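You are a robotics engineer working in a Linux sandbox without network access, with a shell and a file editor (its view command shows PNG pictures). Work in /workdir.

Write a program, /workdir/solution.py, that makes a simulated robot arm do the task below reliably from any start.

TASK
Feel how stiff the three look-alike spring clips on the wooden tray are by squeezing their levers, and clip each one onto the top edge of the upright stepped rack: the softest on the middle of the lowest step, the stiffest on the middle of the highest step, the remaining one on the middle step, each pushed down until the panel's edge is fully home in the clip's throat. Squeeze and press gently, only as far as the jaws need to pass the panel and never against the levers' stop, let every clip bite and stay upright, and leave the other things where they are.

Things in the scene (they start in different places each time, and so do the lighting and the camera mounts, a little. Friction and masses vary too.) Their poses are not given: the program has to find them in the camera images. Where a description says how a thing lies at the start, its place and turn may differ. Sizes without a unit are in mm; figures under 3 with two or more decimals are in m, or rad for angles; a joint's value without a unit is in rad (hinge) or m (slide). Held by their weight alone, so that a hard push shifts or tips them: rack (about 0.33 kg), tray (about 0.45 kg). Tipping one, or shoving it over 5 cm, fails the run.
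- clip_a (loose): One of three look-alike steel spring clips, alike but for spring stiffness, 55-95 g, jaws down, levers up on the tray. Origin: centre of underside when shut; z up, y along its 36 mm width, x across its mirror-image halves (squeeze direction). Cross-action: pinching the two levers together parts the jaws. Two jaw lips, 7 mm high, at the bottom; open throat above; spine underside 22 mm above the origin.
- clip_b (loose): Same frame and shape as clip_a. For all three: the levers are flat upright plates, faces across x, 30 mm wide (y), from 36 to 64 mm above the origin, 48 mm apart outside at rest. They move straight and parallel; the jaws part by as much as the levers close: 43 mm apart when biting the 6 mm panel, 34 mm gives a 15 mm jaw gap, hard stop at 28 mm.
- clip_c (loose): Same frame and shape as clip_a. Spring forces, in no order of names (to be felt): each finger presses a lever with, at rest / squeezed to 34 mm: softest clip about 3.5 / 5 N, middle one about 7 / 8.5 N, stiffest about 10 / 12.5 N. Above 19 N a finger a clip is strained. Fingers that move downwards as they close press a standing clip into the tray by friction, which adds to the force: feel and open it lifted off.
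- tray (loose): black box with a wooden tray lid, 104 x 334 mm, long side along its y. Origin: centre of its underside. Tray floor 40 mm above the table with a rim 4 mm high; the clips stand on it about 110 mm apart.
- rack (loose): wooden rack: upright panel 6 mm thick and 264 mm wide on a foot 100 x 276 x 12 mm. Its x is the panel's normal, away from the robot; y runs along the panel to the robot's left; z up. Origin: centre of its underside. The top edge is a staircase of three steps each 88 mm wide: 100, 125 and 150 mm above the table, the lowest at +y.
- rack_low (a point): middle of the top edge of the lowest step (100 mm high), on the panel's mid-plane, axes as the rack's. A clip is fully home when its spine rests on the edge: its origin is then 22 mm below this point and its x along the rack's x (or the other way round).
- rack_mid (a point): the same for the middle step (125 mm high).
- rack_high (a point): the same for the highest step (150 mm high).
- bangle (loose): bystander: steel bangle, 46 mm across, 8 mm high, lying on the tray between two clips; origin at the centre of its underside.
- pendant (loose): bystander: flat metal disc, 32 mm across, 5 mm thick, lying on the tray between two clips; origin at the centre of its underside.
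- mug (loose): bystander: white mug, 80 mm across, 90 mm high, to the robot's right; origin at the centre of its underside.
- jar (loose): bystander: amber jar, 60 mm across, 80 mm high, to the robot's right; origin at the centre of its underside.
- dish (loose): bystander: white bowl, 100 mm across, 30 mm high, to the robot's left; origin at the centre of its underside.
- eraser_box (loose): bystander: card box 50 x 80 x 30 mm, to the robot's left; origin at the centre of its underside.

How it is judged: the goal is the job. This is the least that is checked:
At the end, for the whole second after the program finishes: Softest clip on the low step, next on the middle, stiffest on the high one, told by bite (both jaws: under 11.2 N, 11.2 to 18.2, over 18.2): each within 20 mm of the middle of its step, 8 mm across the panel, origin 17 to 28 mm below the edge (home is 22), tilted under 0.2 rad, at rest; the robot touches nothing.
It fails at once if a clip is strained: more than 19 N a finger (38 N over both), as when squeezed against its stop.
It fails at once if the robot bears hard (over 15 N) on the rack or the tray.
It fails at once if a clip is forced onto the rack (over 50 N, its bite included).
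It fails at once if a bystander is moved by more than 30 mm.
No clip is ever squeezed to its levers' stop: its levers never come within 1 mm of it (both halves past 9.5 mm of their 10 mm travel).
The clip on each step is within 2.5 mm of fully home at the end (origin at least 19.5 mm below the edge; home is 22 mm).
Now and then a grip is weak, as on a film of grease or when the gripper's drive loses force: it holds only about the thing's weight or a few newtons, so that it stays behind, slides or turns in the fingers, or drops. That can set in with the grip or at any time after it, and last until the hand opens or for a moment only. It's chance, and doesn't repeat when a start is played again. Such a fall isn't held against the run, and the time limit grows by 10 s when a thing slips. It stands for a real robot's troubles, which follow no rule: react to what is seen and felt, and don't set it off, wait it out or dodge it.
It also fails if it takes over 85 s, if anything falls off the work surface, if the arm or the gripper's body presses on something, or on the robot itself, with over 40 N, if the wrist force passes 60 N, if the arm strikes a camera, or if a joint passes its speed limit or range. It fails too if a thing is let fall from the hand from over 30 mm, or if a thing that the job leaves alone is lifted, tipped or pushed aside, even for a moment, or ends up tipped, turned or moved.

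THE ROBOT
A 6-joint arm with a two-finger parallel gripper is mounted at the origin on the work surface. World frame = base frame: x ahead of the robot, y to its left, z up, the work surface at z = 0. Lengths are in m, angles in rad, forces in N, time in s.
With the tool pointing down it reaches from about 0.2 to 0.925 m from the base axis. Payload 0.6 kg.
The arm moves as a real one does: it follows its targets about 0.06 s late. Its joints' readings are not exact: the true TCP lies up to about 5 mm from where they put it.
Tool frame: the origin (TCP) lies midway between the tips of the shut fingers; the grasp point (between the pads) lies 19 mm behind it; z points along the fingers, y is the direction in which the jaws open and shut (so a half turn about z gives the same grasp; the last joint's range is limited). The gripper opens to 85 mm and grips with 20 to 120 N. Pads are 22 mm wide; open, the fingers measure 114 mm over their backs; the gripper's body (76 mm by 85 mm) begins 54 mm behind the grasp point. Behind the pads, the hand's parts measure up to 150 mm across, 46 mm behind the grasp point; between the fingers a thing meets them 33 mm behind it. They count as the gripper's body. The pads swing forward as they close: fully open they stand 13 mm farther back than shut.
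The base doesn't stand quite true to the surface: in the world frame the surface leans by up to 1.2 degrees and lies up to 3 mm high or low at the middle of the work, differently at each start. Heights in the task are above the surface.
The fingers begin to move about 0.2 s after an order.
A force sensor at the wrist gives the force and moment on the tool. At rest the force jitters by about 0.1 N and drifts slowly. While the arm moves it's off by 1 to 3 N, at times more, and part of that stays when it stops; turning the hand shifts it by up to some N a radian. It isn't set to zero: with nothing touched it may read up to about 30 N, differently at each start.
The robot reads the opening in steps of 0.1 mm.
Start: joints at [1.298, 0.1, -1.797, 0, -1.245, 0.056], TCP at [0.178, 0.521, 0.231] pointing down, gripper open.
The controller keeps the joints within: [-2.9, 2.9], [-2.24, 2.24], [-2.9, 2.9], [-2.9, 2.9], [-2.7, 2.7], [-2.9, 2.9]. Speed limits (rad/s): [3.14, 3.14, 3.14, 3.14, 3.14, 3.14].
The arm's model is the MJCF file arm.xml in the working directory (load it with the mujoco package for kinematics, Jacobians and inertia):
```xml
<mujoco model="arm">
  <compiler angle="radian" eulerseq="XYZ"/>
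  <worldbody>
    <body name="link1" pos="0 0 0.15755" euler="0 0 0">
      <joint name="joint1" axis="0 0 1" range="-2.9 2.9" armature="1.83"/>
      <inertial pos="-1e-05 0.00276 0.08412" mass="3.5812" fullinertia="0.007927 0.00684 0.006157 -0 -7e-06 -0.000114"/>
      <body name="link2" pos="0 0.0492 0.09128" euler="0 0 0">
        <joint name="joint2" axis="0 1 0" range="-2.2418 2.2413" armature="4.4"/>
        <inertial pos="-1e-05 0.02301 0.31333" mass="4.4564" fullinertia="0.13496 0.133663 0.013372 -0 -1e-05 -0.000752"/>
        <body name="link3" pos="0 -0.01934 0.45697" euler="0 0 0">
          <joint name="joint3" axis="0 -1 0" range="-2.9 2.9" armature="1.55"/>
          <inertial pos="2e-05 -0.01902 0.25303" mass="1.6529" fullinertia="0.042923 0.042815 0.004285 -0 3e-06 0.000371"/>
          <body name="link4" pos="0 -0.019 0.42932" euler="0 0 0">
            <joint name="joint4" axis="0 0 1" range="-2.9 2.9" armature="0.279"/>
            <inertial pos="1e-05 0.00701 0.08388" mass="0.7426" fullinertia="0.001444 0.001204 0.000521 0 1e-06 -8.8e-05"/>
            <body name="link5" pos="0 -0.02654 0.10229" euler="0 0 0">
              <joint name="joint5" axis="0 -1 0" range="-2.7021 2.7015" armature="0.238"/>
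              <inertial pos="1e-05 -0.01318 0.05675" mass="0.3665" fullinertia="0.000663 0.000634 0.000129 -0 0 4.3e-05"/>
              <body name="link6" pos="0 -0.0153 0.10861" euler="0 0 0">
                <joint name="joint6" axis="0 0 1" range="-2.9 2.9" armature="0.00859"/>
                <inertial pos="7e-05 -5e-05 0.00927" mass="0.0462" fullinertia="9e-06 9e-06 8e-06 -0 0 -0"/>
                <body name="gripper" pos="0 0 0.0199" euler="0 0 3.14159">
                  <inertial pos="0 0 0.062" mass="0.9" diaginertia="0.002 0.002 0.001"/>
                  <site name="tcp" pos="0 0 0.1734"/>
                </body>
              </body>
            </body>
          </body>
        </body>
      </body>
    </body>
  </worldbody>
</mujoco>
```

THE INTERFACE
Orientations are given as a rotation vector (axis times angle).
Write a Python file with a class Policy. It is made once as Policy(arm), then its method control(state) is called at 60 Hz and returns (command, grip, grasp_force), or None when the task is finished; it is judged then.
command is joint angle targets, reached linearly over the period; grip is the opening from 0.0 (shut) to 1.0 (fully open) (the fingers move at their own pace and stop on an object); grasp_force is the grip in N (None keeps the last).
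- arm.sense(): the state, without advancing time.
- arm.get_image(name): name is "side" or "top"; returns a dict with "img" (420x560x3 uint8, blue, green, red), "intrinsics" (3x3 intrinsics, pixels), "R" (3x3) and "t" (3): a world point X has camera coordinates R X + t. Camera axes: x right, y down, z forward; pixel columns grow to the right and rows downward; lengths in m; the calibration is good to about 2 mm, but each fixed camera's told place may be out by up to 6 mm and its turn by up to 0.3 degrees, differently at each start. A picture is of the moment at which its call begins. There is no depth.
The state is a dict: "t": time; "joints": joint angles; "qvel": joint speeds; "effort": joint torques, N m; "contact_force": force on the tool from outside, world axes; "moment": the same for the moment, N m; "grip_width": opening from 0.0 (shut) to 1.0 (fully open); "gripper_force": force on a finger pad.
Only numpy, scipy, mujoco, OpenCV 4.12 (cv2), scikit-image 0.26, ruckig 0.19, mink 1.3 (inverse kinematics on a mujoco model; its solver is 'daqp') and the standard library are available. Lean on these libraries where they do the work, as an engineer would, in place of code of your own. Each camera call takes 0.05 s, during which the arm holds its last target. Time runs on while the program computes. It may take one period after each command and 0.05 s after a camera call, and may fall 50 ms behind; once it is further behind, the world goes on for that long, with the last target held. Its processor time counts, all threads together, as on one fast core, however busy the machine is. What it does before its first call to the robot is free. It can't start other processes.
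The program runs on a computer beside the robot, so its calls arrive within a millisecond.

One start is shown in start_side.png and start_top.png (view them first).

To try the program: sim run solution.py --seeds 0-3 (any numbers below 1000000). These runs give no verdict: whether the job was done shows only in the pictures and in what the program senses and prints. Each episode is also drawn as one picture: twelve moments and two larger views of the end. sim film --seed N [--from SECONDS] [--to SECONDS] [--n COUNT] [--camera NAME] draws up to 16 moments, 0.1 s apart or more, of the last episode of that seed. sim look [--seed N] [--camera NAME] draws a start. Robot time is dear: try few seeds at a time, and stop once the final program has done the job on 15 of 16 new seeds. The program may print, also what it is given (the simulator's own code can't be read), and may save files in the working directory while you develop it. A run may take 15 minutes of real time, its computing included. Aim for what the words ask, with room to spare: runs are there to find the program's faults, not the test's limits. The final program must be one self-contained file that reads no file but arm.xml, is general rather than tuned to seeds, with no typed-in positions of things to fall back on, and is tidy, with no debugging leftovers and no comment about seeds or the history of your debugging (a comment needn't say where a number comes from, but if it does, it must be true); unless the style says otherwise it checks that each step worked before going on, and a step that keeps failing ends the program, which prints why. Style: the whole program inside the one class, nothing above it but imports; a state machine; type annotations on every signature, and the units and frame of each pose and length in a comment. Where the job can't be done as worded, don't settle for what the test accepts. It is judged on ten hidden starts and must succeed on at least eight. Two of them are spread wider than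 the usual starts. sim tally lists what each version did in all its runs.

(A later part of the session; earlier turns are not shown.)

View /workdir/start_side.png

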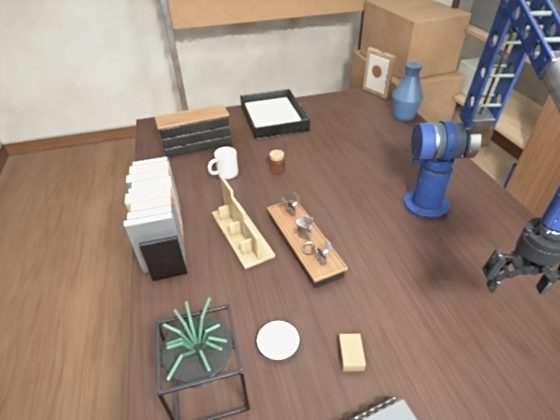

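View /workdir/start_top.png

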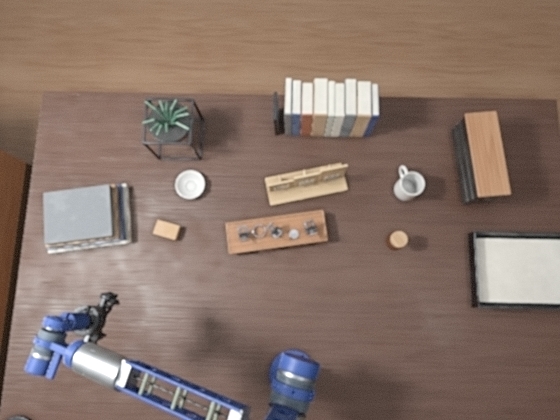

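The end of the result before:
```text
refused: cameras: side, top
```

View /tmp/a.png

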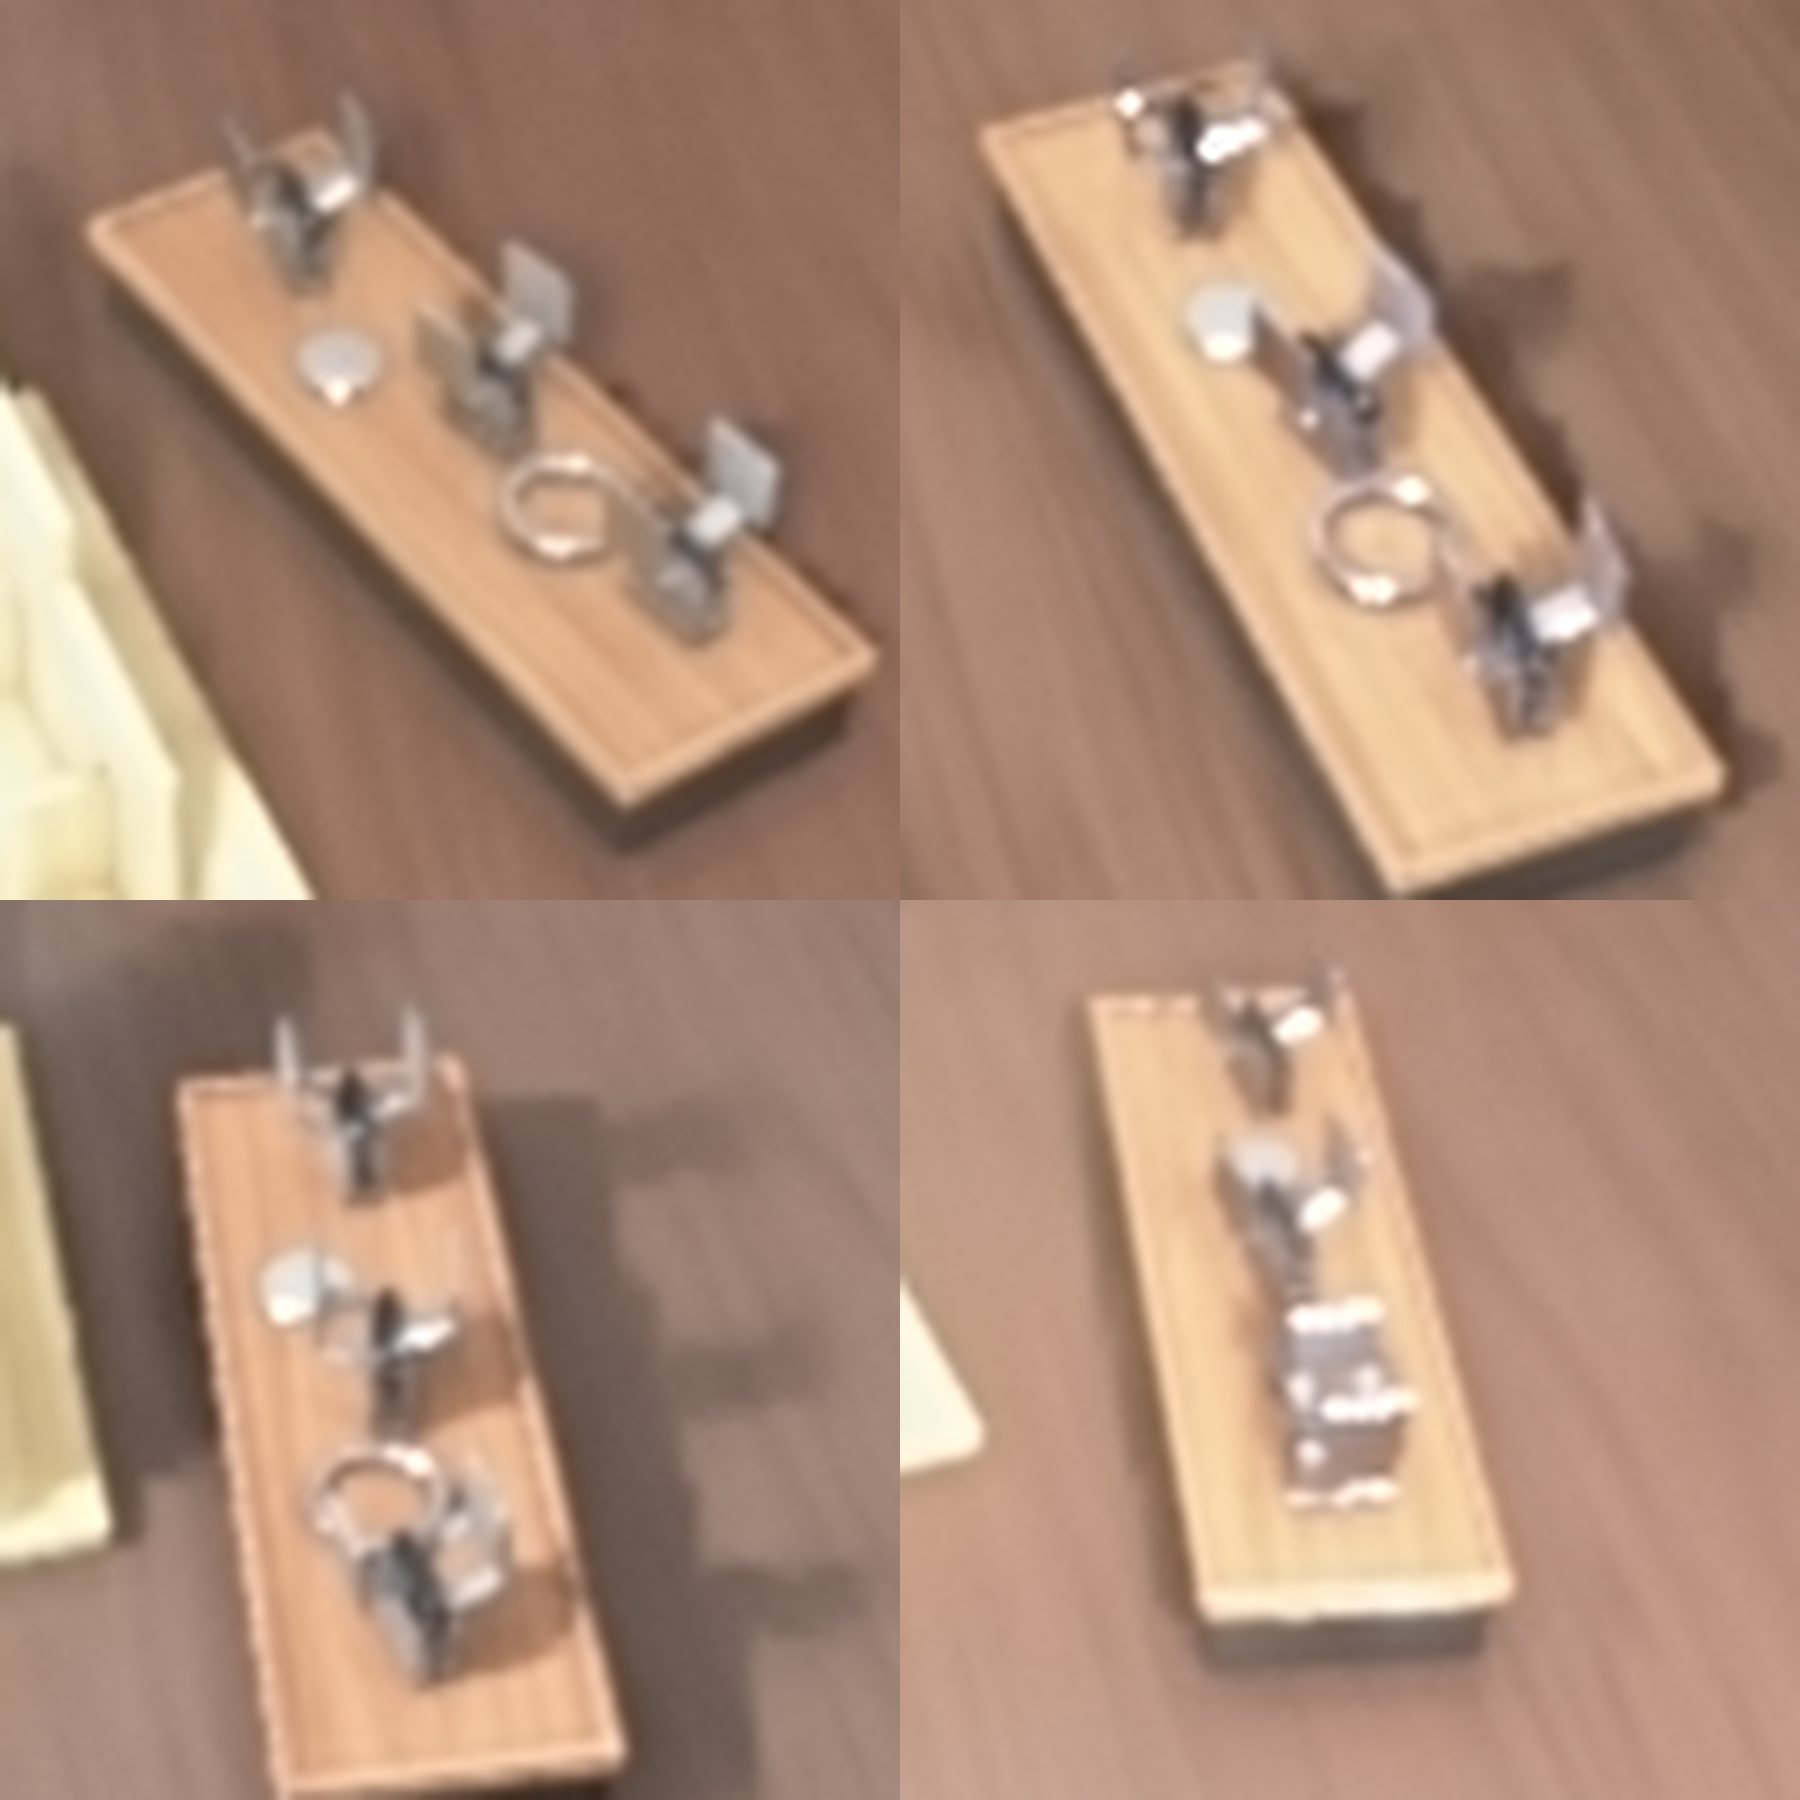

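```bash
cd /workdir; cat > dev/v3.py <<'E'
from v import *
L=[]
for i in (0,3,5,6,7,8):
  for n,b in (('top',(190,140)),('side',(190,150))):
    im=load(i)[n]['img'][b[1]:b[1]+160,b[0]:b[0]+190]
    l=np.log(im+8)
    ye=l[...,1]-l[...,0]; re=l[...,2]-l[...,1]
    for f in (ye,re):
        L.append(cv2.resize(f*600,None,fx=2,fy=2))
cv2.imwrite('/tmp/a.png',grid(L,4))
E
python3 dev/v3.py
```

View /tmp/a.png

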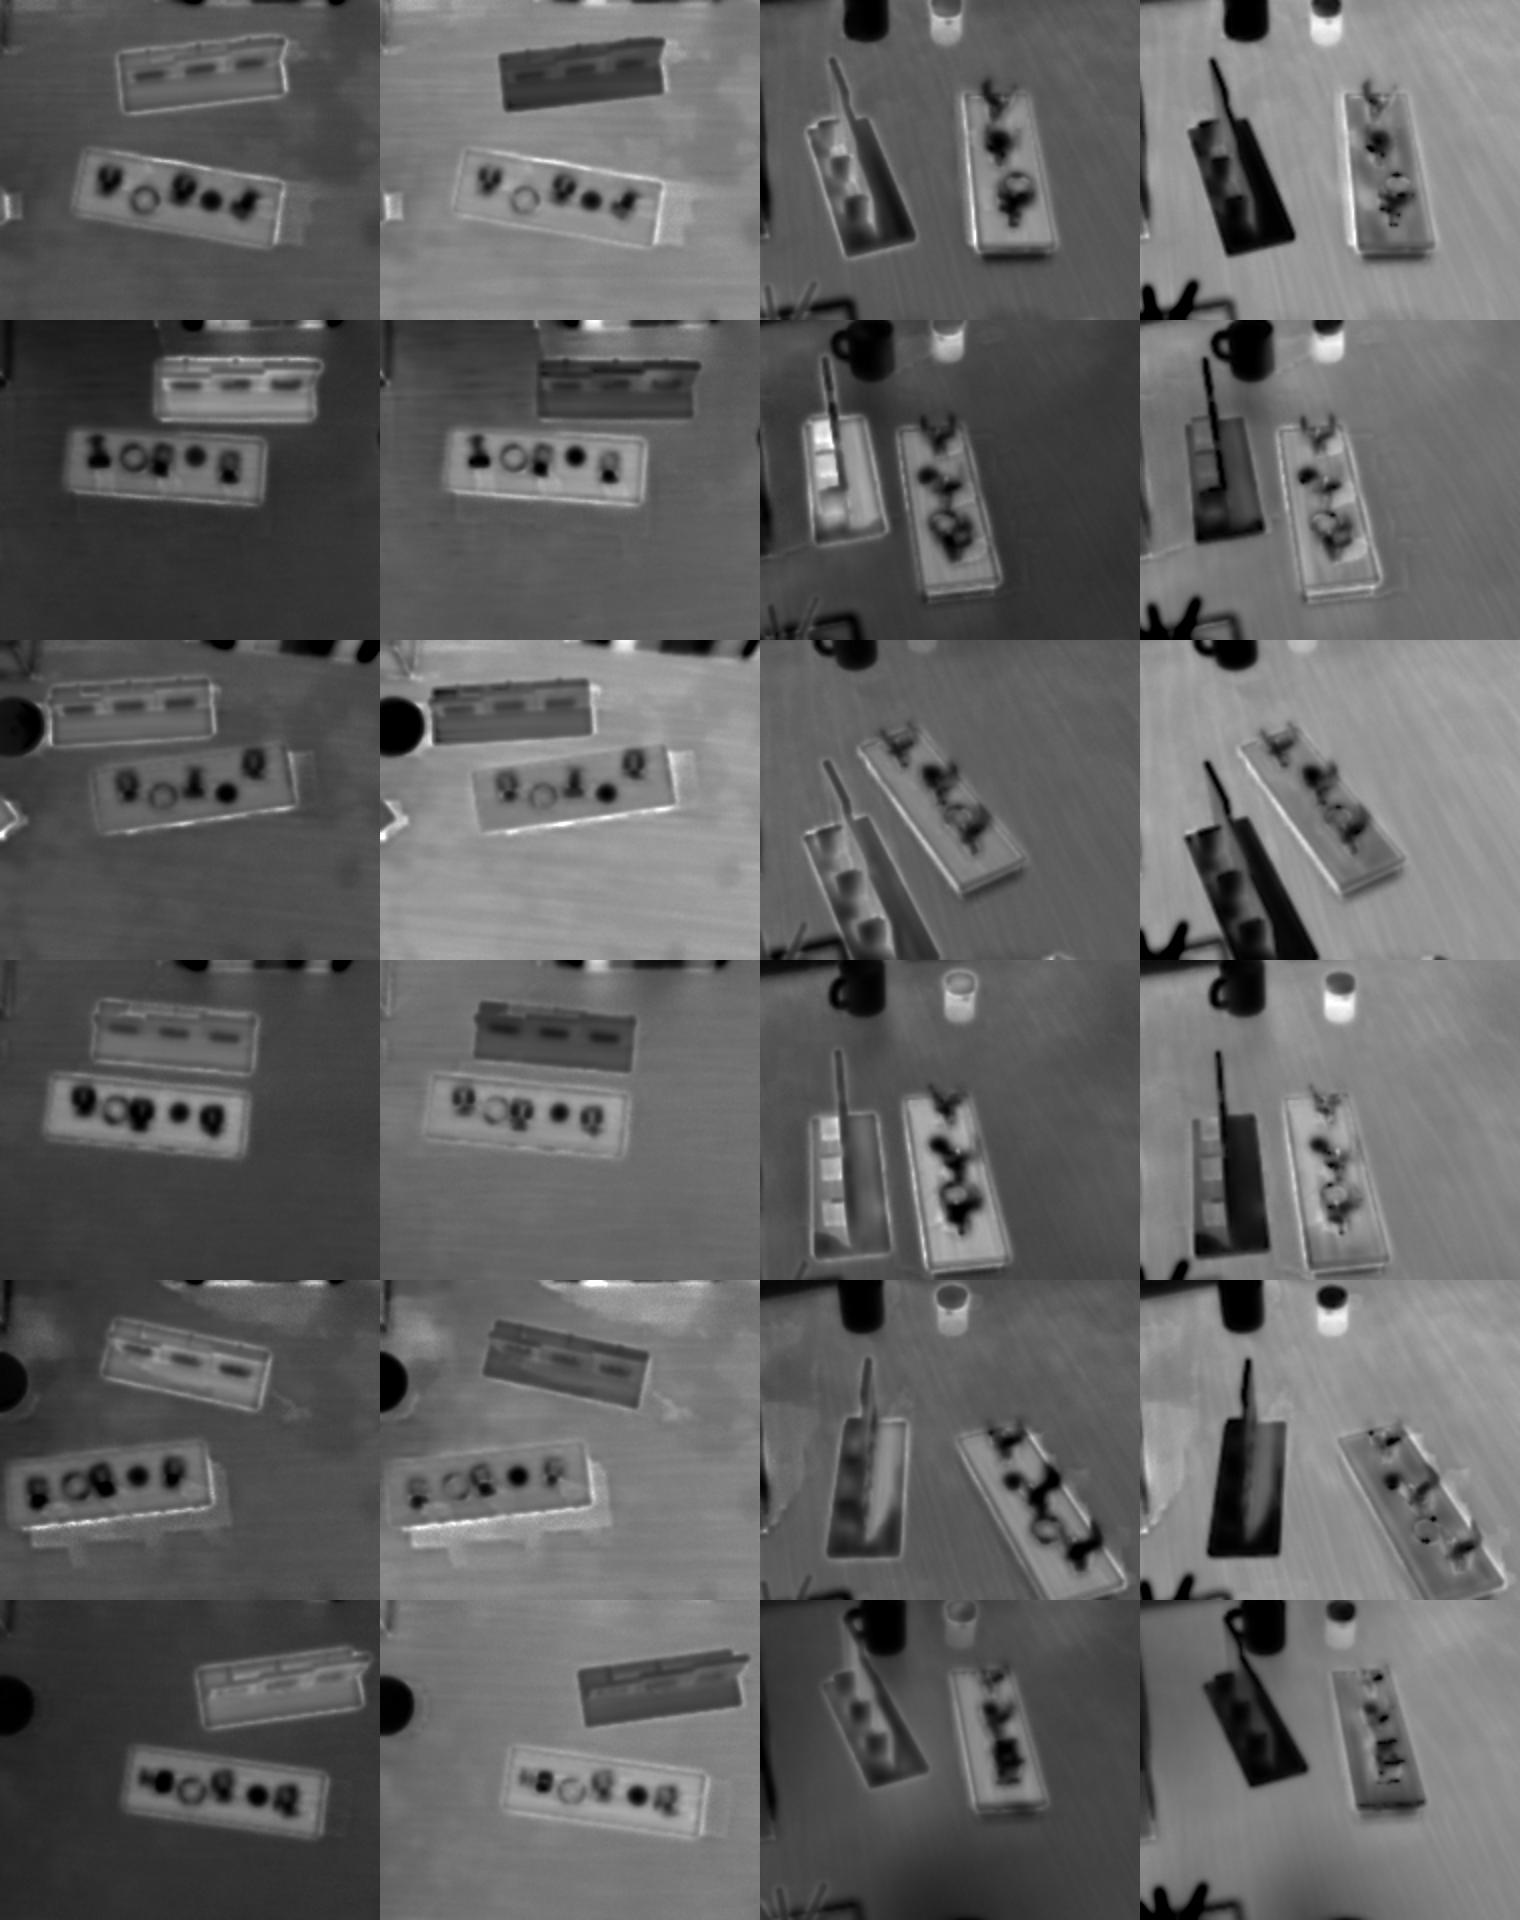

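```bash
cd /workdir; cat > dev/p1.py <<'E'
from v import *
from scipy.ndimage import map_coordinates
from scipy.optimize import least_squares
from scipy.spatial.transform import Rotation as Ro
import time
def proj(c,X):
    p=(X@c['R'].T+c['t'])@c['intrinsics'].T
    return p[...,:2]/p[...,2:]
def Rz(a): return np.array([[np.cos(a),-np.sin(a),0],[np.sin(a),np.cos(a),0],[0,0,1]])
def plan(c,f,z,res=.004):
    A=np.array([[res,0,.15],[0,res,-.5],[0,0,z]])
    H=c['intrinsics']@(c['R']@A+np.outer(c['t'],[0,0,1]))
    return cv2.warpPerspective(f,H,(190,250),flags=cv2.INTER_LINEAR|cv2.WARP_INVERSE_MAP,borderMode=cv2.BORDER_REPLICATE)
def rect(f,size,res=.004):
    best=(-9,)
    w,h=[int(s/res)//2*2+1 for s in size]
    for a in np.radians(np.arange(-88,90,4)):
        M=cv2.getRotationMatrix2D((95,125),np.degrees(a),1); M[:,2]+=(35,5)
        g=cv2.warpAffine(f,M,(260,260),borderMode=cv2.BORDER_REPLICATE)
        inn=cv2.blur(g,(w-2,h-2)); v=cv2.blur(g,(3,h-2)); u=cv2.blur(g,(w-2,3))
        s=np.min([np.roll(v,k*(w//2-2),1)-np.roll(v,k*(w//2+3),1) for k in(1,-1)]+[np.roll(u,k*(h//2-2),0)-np.roll(u,k*(h//2+3),0) for k in(1,-1)],0)
        s=s+inn-(cv2.blur(g,(w+8,h+8)))
        _,m,_,l=cv2.minMaxLoc(s)
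        if m>best[0]:
            p=cv2.invertAffineTransform(M)@[*l,1]; best=(m,np.array([.15+p[0]*res,-.5+p[1]*res,a]))
    return best
def coarse(c):
    im=c['img']; l=np.log(im+8)
    t=rect(plan(c,l[...,2]*2-l[...,0],.044),(.104,.334))
    r=rect(plan(c,l[...,1]*2-l[...,2],.012),(.1,.276))
    return t,r
if __name__=='__main__':
  L=[]
  for i in range(12):
    c=load(i)['top'];t0=time.time();t,r=coarse(c);print(i,t,r,time.time()-t0)
    im=c['img'].copy()
    for (s,p),sz,z in ((t,(.052,.167),.044),(r,(.05,.138),.012)):
        X=np.array([[a*sz[0],b*sz[1],z] for a,b in((1,1),(1,-1),(-1,-1),(-1,1))])@Rz(p[2]).T+[p[0],p[1],0]
        cv2.polylines(im,[np.int32(proj(c,X)*16)],True,(0,255,0),1,8,4)
    L.append(cv2.resize(im[130:300,180:400],None,fx=2,fy=2))
  cv2.imwrite('/tmp/a.png',grid(L,4))
E
python3 dev/p1.py
```

View /tmp/a.png

```text
0 (0.49935102462768555, array([ 0.46065066,  0.03927683, -0.20943951])) (0.9835934638977051, array([ 0.68837867, -0.0060165 ,  0.13962634])) 0.08429265022277832
1 (0.33126115798950195, array([ 0.46690908, -0.0725778 ,  0.06981317])) (0.7635364532470703, array([ 6.64937011e-01, -5.62103674e-05, -2.09439510e-01])) 0.08371686935424805
2 (0.527641773223877, array([ 0.5067701 ,  0.02538448, -0.20943951])) (1.0671710968017578, array([ 0.63955253, -0.02328611, -0.20943951])) 0.08326053619384766
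3 (0.5643181800842285, array([ 0.55154154,  0.07868902, -0.06981317])) (0.5928831100463867, array([ 0.694, -0.052,  0.   ])) 0.0851140022277832
4 (0.4063577651977539, array([ 0.48400876,  0.07513192, -0.13962634])) (0.8826861381530762, array([ 0.60810806, -0.01905599, -0.13962634])) 0.08381056785583496
5 (0.2528347969055176, array([0.54374142, 0.03154637, 0.20943951])) (0.9275941848754883, array([0.68139857, 0.15861423, 0.13962634])) 0.08660030364990234
6 (0.49239206314086914, array([ 0.54012883,  0.08750661, -0.06981317])) (0.8592076301574707, array([ 0.68126682,  0.04154937, -0.06981317])) 0.08467483520507812
7 (0.46613168716430664, array([0.43928069, 0.15690126, 0.13962634])) (0.6992597579956055, array([ 0.66210171,  0.02508263, -0.20943951])) 0.08870220184326172
8 (0.4828071594238281, array([ 0.44638924, -0.04883893, -0.13962634])) (0.8702502250671387, array([ 0.63941129, -0.14619566,  0.13962634])) 0.08420300483703613
9 (0.4630289077758789, array([0.54664396, 0.01178891, 0.41887902])) (0.9807825088500977, array([0.70723857, 0.07038812, 0.20943951])) 0.08241462707519531
10 (0.3849010467529297, array([ 0.47452668,  0.1241721 , -0.06981317])) (1.1295480728149414, array([ 0.67409604, -0.1183399 , -0.06981317])) 0.08404207229614258
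11 (0.4672975540161133, array([ 0.43630455, -0.09185403, -0.13962634])) (0.7473011016845703, array([ 0.69754265, -0.04374313, -0.13962634])) 0.08330273628234863
```

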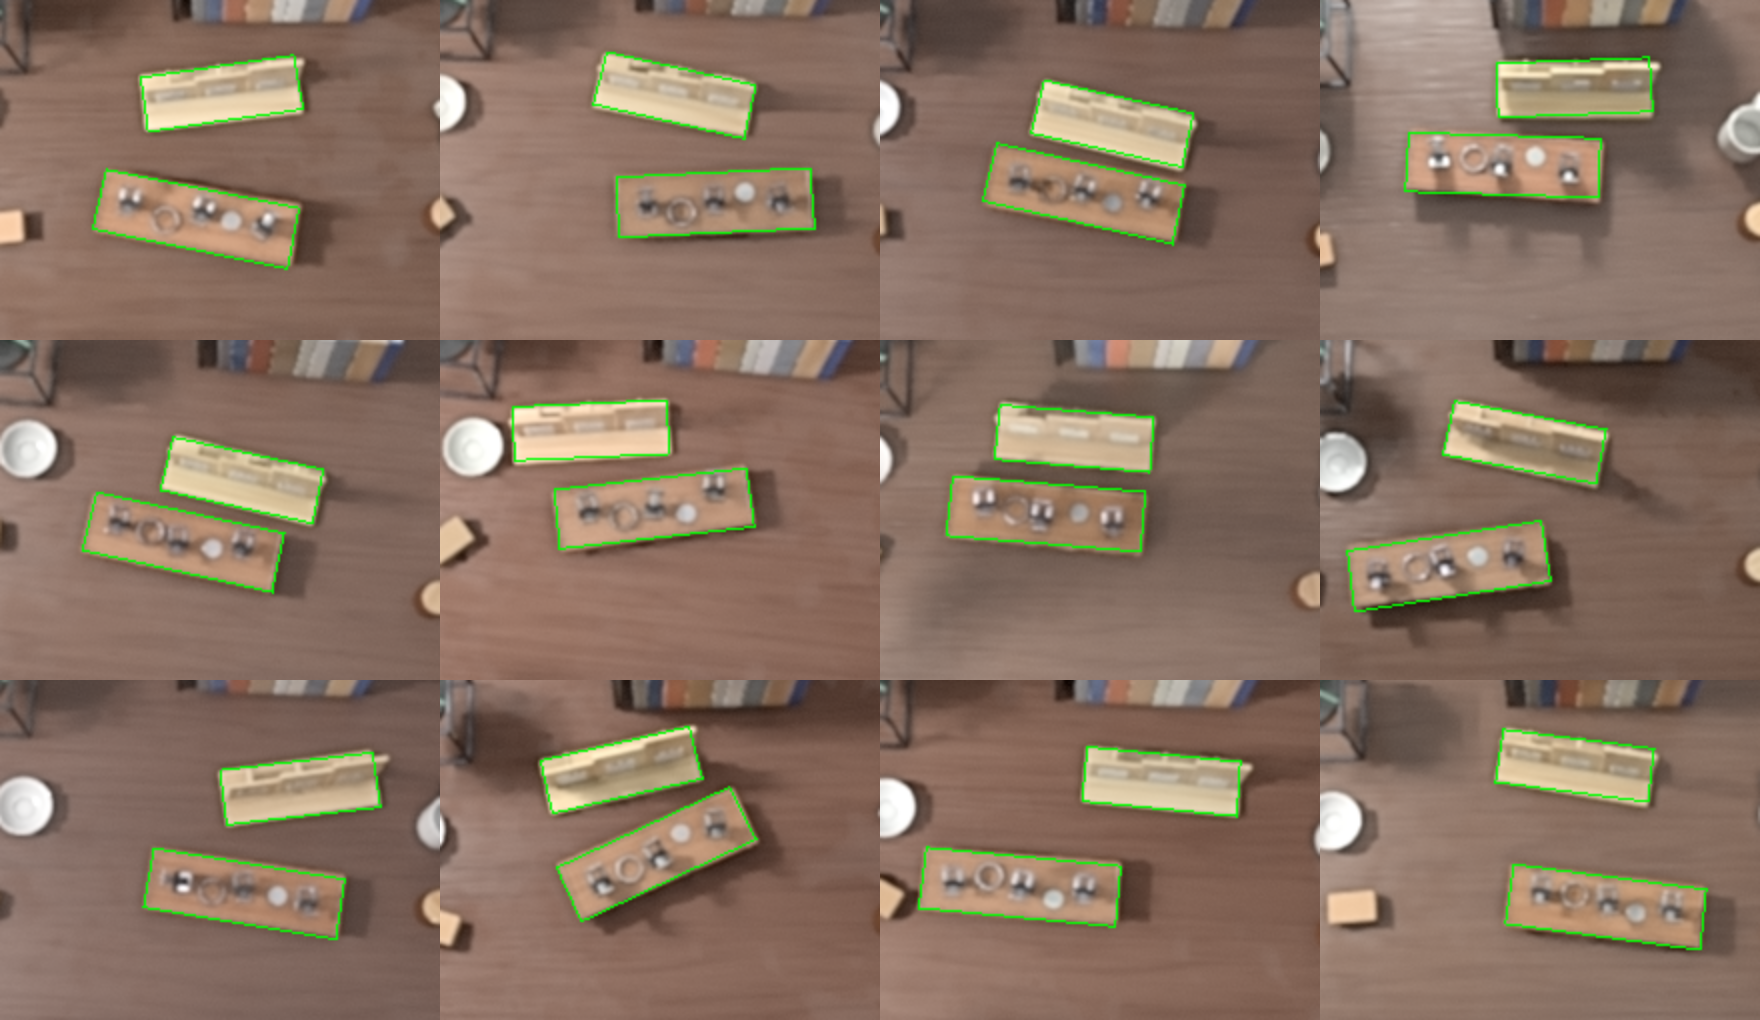

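```bash
cd /workdir; cat > dev/p2.py <<'E'
from p1 import *
import itertools
def box(lo,hi): return np.array(list(itertools.product(*zip(lo,hi))),float)*1e-3
TRAY=[box((-52,-167,36),(52,167,44))]
RACK=[box((-50,-138,0),(50,138,12)),box((-3,44,12),(3,132,100)),box((-3,-44,12),(3,44,125)),box((-3,-132,12),(3,-44,150))]
RIBS=[box((3,y-3,12),(40,y+3,60)) for y in(-88,0,88)]
def outline(c,parts,R,p,hide=[],step=1.5):
    hulls=[];P=[];N=[]
    for b in parts+hide:
        uv=proj(c,b@R.T+p).astype(np.float32); hulls.append((uv,cv2.convexHull(uv,returnPoints=False)[:,0]))
    for b,(uv,h) in zip(parts,hulls):
        for i,j in zip(h,np.roll(h,-1)):
            d=uv[j]-uv[i];l=np.hypot(*d)
            if l<3: continue
            n=np.array([d[1],-d[0]])/l
            for s in np.linspace(1.4/l,1-1.4/l,max(1,int(l/step))):
                q=uv[i]+s*d+1.5*n
                if all(cv2.pointPolygonTest(u[k],(float(q[0]),float(q[1])),True)<-1 for u,k in hulls):
                    P.append(b[i]+s*(b[j]-b[i]));N.append(n)
    return np.array(P),np.array(N)
def samp(f,uv): return map_coordinates(f,[uv[...,1],uv[...,0]],order=3,prefilter=False,mode='nearest')
def edges(f,uv,N,r):
    s=np.arange(-r,r+.01,.125)
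    q=uv[:,None]+s[:,None]*N[:,None]
    g=samp(f,q-.5*N[:,None])-samp(f,q+.5*N[:,None])
    k=g.argmax(1)
    return uv+s[k,None]*N,g.max(1)*((k>0)&(k<len(s)-1))
def fit(c,parts,x0,f,hide=[]):
    x=np.r_[x0,0.]
    P,N=outline(c,parts,Rz(x[2]),[x[0],x[1],0],hide)
    uv=proj(c,P@Rz(x[2]).T+[x[0],x[1],0])
    sh=np.array(list(itertools.product(np.arange(-8,8.1,1),repeat=2)))
    q=uv+sh[:,None]
    sc=np.sqrt(np.clip(samp(f,q-N)-samp(f,q+N),0,60)).mean(1)
    uv=uv+sh[sc.argmax()]
    for r in (3,2,1.5):
        E,w=edges(f,uv,N,r); w=np.clip(w/np.median(w),0,1)
        res=lambda x:w*(((proj(c,P@Rz(x[2]).T+[x[0],x[1],0])-E)*N).sum(1)+x[3])
        x=least_squares(res,x,loss='cauchy',f_scale=.3,x_scale=[.003,.003,.03,1]).x
        P0=P;rr=res(x)
        P,N=outline(c,parts,Rz(x[2]),[x[0],x[1],0],hide)
        uv=proj(c,P@Rz(x[2]).T+[x[0],x[1],0])
    return x,E,rr
if __name__=='__main__':
  np.set_printoptions(precision=4,suppress=True)
  L=[]
  for i in range(12):
    C=load(i);t,r=coarse(C['top'])
    for nm,parts,x0,hide in(('tray',TRAY,t[1],[]),('rack',RACK,r[1],RIBS)):
      o=[]
      for n in('top','side'):
        c=C[n];im=c['img'];f=im[...,1] if nm=='rack' else im[...,2]*1.5-im[...,0]*.5
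        x,E,rr=fit(c,parts,x0,f,hide);o.append(x);print(i,nm,n,x,np.median(abs(rr)).round(2),end=' | ')
        if i in(0,3,6,8):
          u=proj(c,np.array([x[0],x[1],.05])).astype(int)-60
          g=cv2.resize(im[u[1]:u[1]+120,u[0]:u[0]+120],None,fx=4,fy=4,interpolation=cv2.INTER_CUBIC)
          for b in parts+hide:
            uv=(proj(c,b@Rz(x[2]).T+[x[0],x[1],0])-u+.5)*4-.5
            cv2.polylines(g,[cv2.convexHull(np.int32(uv*16))],True,(255,0,0),1,8,4)
          for e in E: cv2.circle(g,np.int32((e-u+.5)*4),1,(0,0,255),-1)
          L.append(g)
      print(o[1]-o[0])
  cv2.imwrite('/tmp/a.png',grid(L,4))
E
python3 dev/p2.py
```

View /tmp/a.png

```text
0 tray top [ 0.4627  0.0361 -0.1829  0.4167] 0.09 | 0 tray side [ 0.4552  0.0349 -0.1775  0.2177] 0.08 | [-0.0075 -0.0012  0.0054 -0.199 ]
0 rack top [ 0.6883 -0.006   0.1089  0.2111] 0.08 | 0 rack side [ 0.6793 -0.0057  0.1172  0.1038] 0.08 | [-0.009   0.0003  0.0083 -0.1073]
1 tray top [ 0.4672 -0.0705  0.0595  0.3124] 0.06 | 1 tray side [ 0.4656 -0.063   0.0593 -0.0155] 0.05 | [-0.0016  0.0075 -0.0002 -0.3279]
1 rack top [ 0.6671 -0.0002 -0.1726  0.2173] 0.1 | 1 rack side [ 0.6643  0.0024 -0.1767  0.2522] 0.13 | [-0.0028  0.0025 -0.0041  0.035 ]
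2 tray top [ 0.5076  0.0244 -0.1711  0.3095] 0.07 | 2 tray side [ 0.5094  0.0322 -0.1646  0.0384] 0.09 | [ 0.0018  0.0079  0.0065 -0.2711]
2 rack top [ 0.6376 -0.0225 -0.2283  0.2571] 0.02 | 2 rack side [ 0.6377 -0.018  -0.2219  0.2081] 0.08 | [ 0.0001  0.0045  0.0065 -0.049 ]
3 tray top [ 0.5522  0.0763 -0.1113  0.4253] 0.06 | 3 tray side [ 0.5565  0.0652 -0.1118  0.3226] 0.06 | [ 0.0043 -0.0112 -0.0005 -0.1027]
3 rack top [ 0.6912 -0.0527 -0.043   0.1455] 0.11 | 3 rack side [ 0.6958 -0.0643 -0.0425  0.1117] 0.14 | [ 0.0047 -0.0116  0.0005 -0.0338]
4 tray top [ 0.4842  0.078  -0.1284  0.2431] 0.11 | 4 tray side [ 0.4883  0.0791 -0.1206  0.1625] 0.06 | [ 0.0041  0.0011  0.0077 -0.0805]
4 rack top [ 0.6093 -0.0201 -0.1667  0.1219] 0.11 | 4 rack side [ 0.615  -0.0192 -0.1546  0.2728] 0.16 | [0.0057 0.001  0.0121 0.1508]
5 tray top [0.545  0.0329 0.242  0.305 ] 0.07 | 5 tray side [ 0.545   0.0325  0.2539 -0.0073] 0.01 | [ 0.     -0.0004  0.0119 -0.3123]
5 rack top [0.6803 0.1599 0.1573 0.2132] 0.08 | 5 rack side [0.6795 0.1543 0.1639 0.2051] 0.08 | [-0.0007 -0.0056  0.0066 -0.0082]
6 tray top [ 0.5376  0.0858 -0.0882  0.4624] 0.14 | 6 tray side [ 0.5377  0.0897 -0.0952  0.365 ] 0.01 | [ 0.0001  0.0039 -0.007  -0.0975]
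6 rack top [ 0.6855  0.0412 -0.0807  0.202 ] 0.09 | 6 rack side [ 0.6864  0.0427 -0.0817  0.3829] 0.14 | [ 0.0009  0.0015 -0.001   0.1809]
7 tray top [0.4425 0.1575 0.099  0.4369] 0.07 | 7 tray side [0.4434 0.1539 0.1158 0.2363] 0.03 | [ 0.0009 -0.0035  0.0168 -0.2006]
7 rack top [ 0.6604  0.0227 -0.2364  0.1153] 0.11 | 7 rack side [ 0.6619  0.022  -0.2256  0.2668] 0.11 | [ 0.0015 -0.0006  0.0108  0.1515]
8 tray top [ 0.4497 -0.0495 -0.1199  0.3848] 0.1 | 8 tray side [ 0.4484 -0.0433 -0.1124  0.2784] 0.05 | [-0.0013  0.0062  0.0075 -0.1063]
8 rack top [ 0.6416 -0.1441  0.1648  0.149 ] 0.09 | 8 rack side [ 0.6417 -0.1372  0.1775  0.012 ] 0.11 | [ 0.0001  0.0069  0.0128 -0.137 ]
9 tray top [0.548  0.0098 0.3896 0.4984] 0.08 | 9 tray side [0.5464 0.0184 0.3978 0.1391] 0.09 | [-0.0016  0.0086  0.0082 -0.3592]
9 rack top [0.7074 0.0733 0.2064 0.2035] 0.08 | 9 rack side [ 0.7038  0.0832  0.2198 -0.1092] 0.11 | [-0.0036  0.0099  0.0134 -0.3127]
10 tray top [ 0.4772  0.1245 -0.0489  0.4113] 0.09 | 10 tray side [ 0.4713  0.1201 -0.0461  0.2533] 0.07 | [-0.006  -0.0044  0.0028 -0.158 ]
10 rack top [ 0.6758 -0.1177 -0.0673  0.1749] 0.08 | 10 rack side [ 0.6714 -0.1252 -0.0629  0.2648] 0.11 | [-0.0043 -0.0076  0.0044  0.0899]
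11 tray top [ 0.4383 -0.0892 -0.1199  0.2938] 0.08 | 11 tray side [ 0.4516 -0.0885 -0.1183  0.0311] 0.06 | [ 0.0132  0.0007  0.0016 -0.2627]
11 rack top [ 0.6959 -0.0439 -0.1823  0.0118] 0.11 | 11 rack side [ 0.7086 -0.0476 -0.1815 -0.0177] 0.1 | [ 0.0127 -0.0037  0.0007 -0.0295]
```

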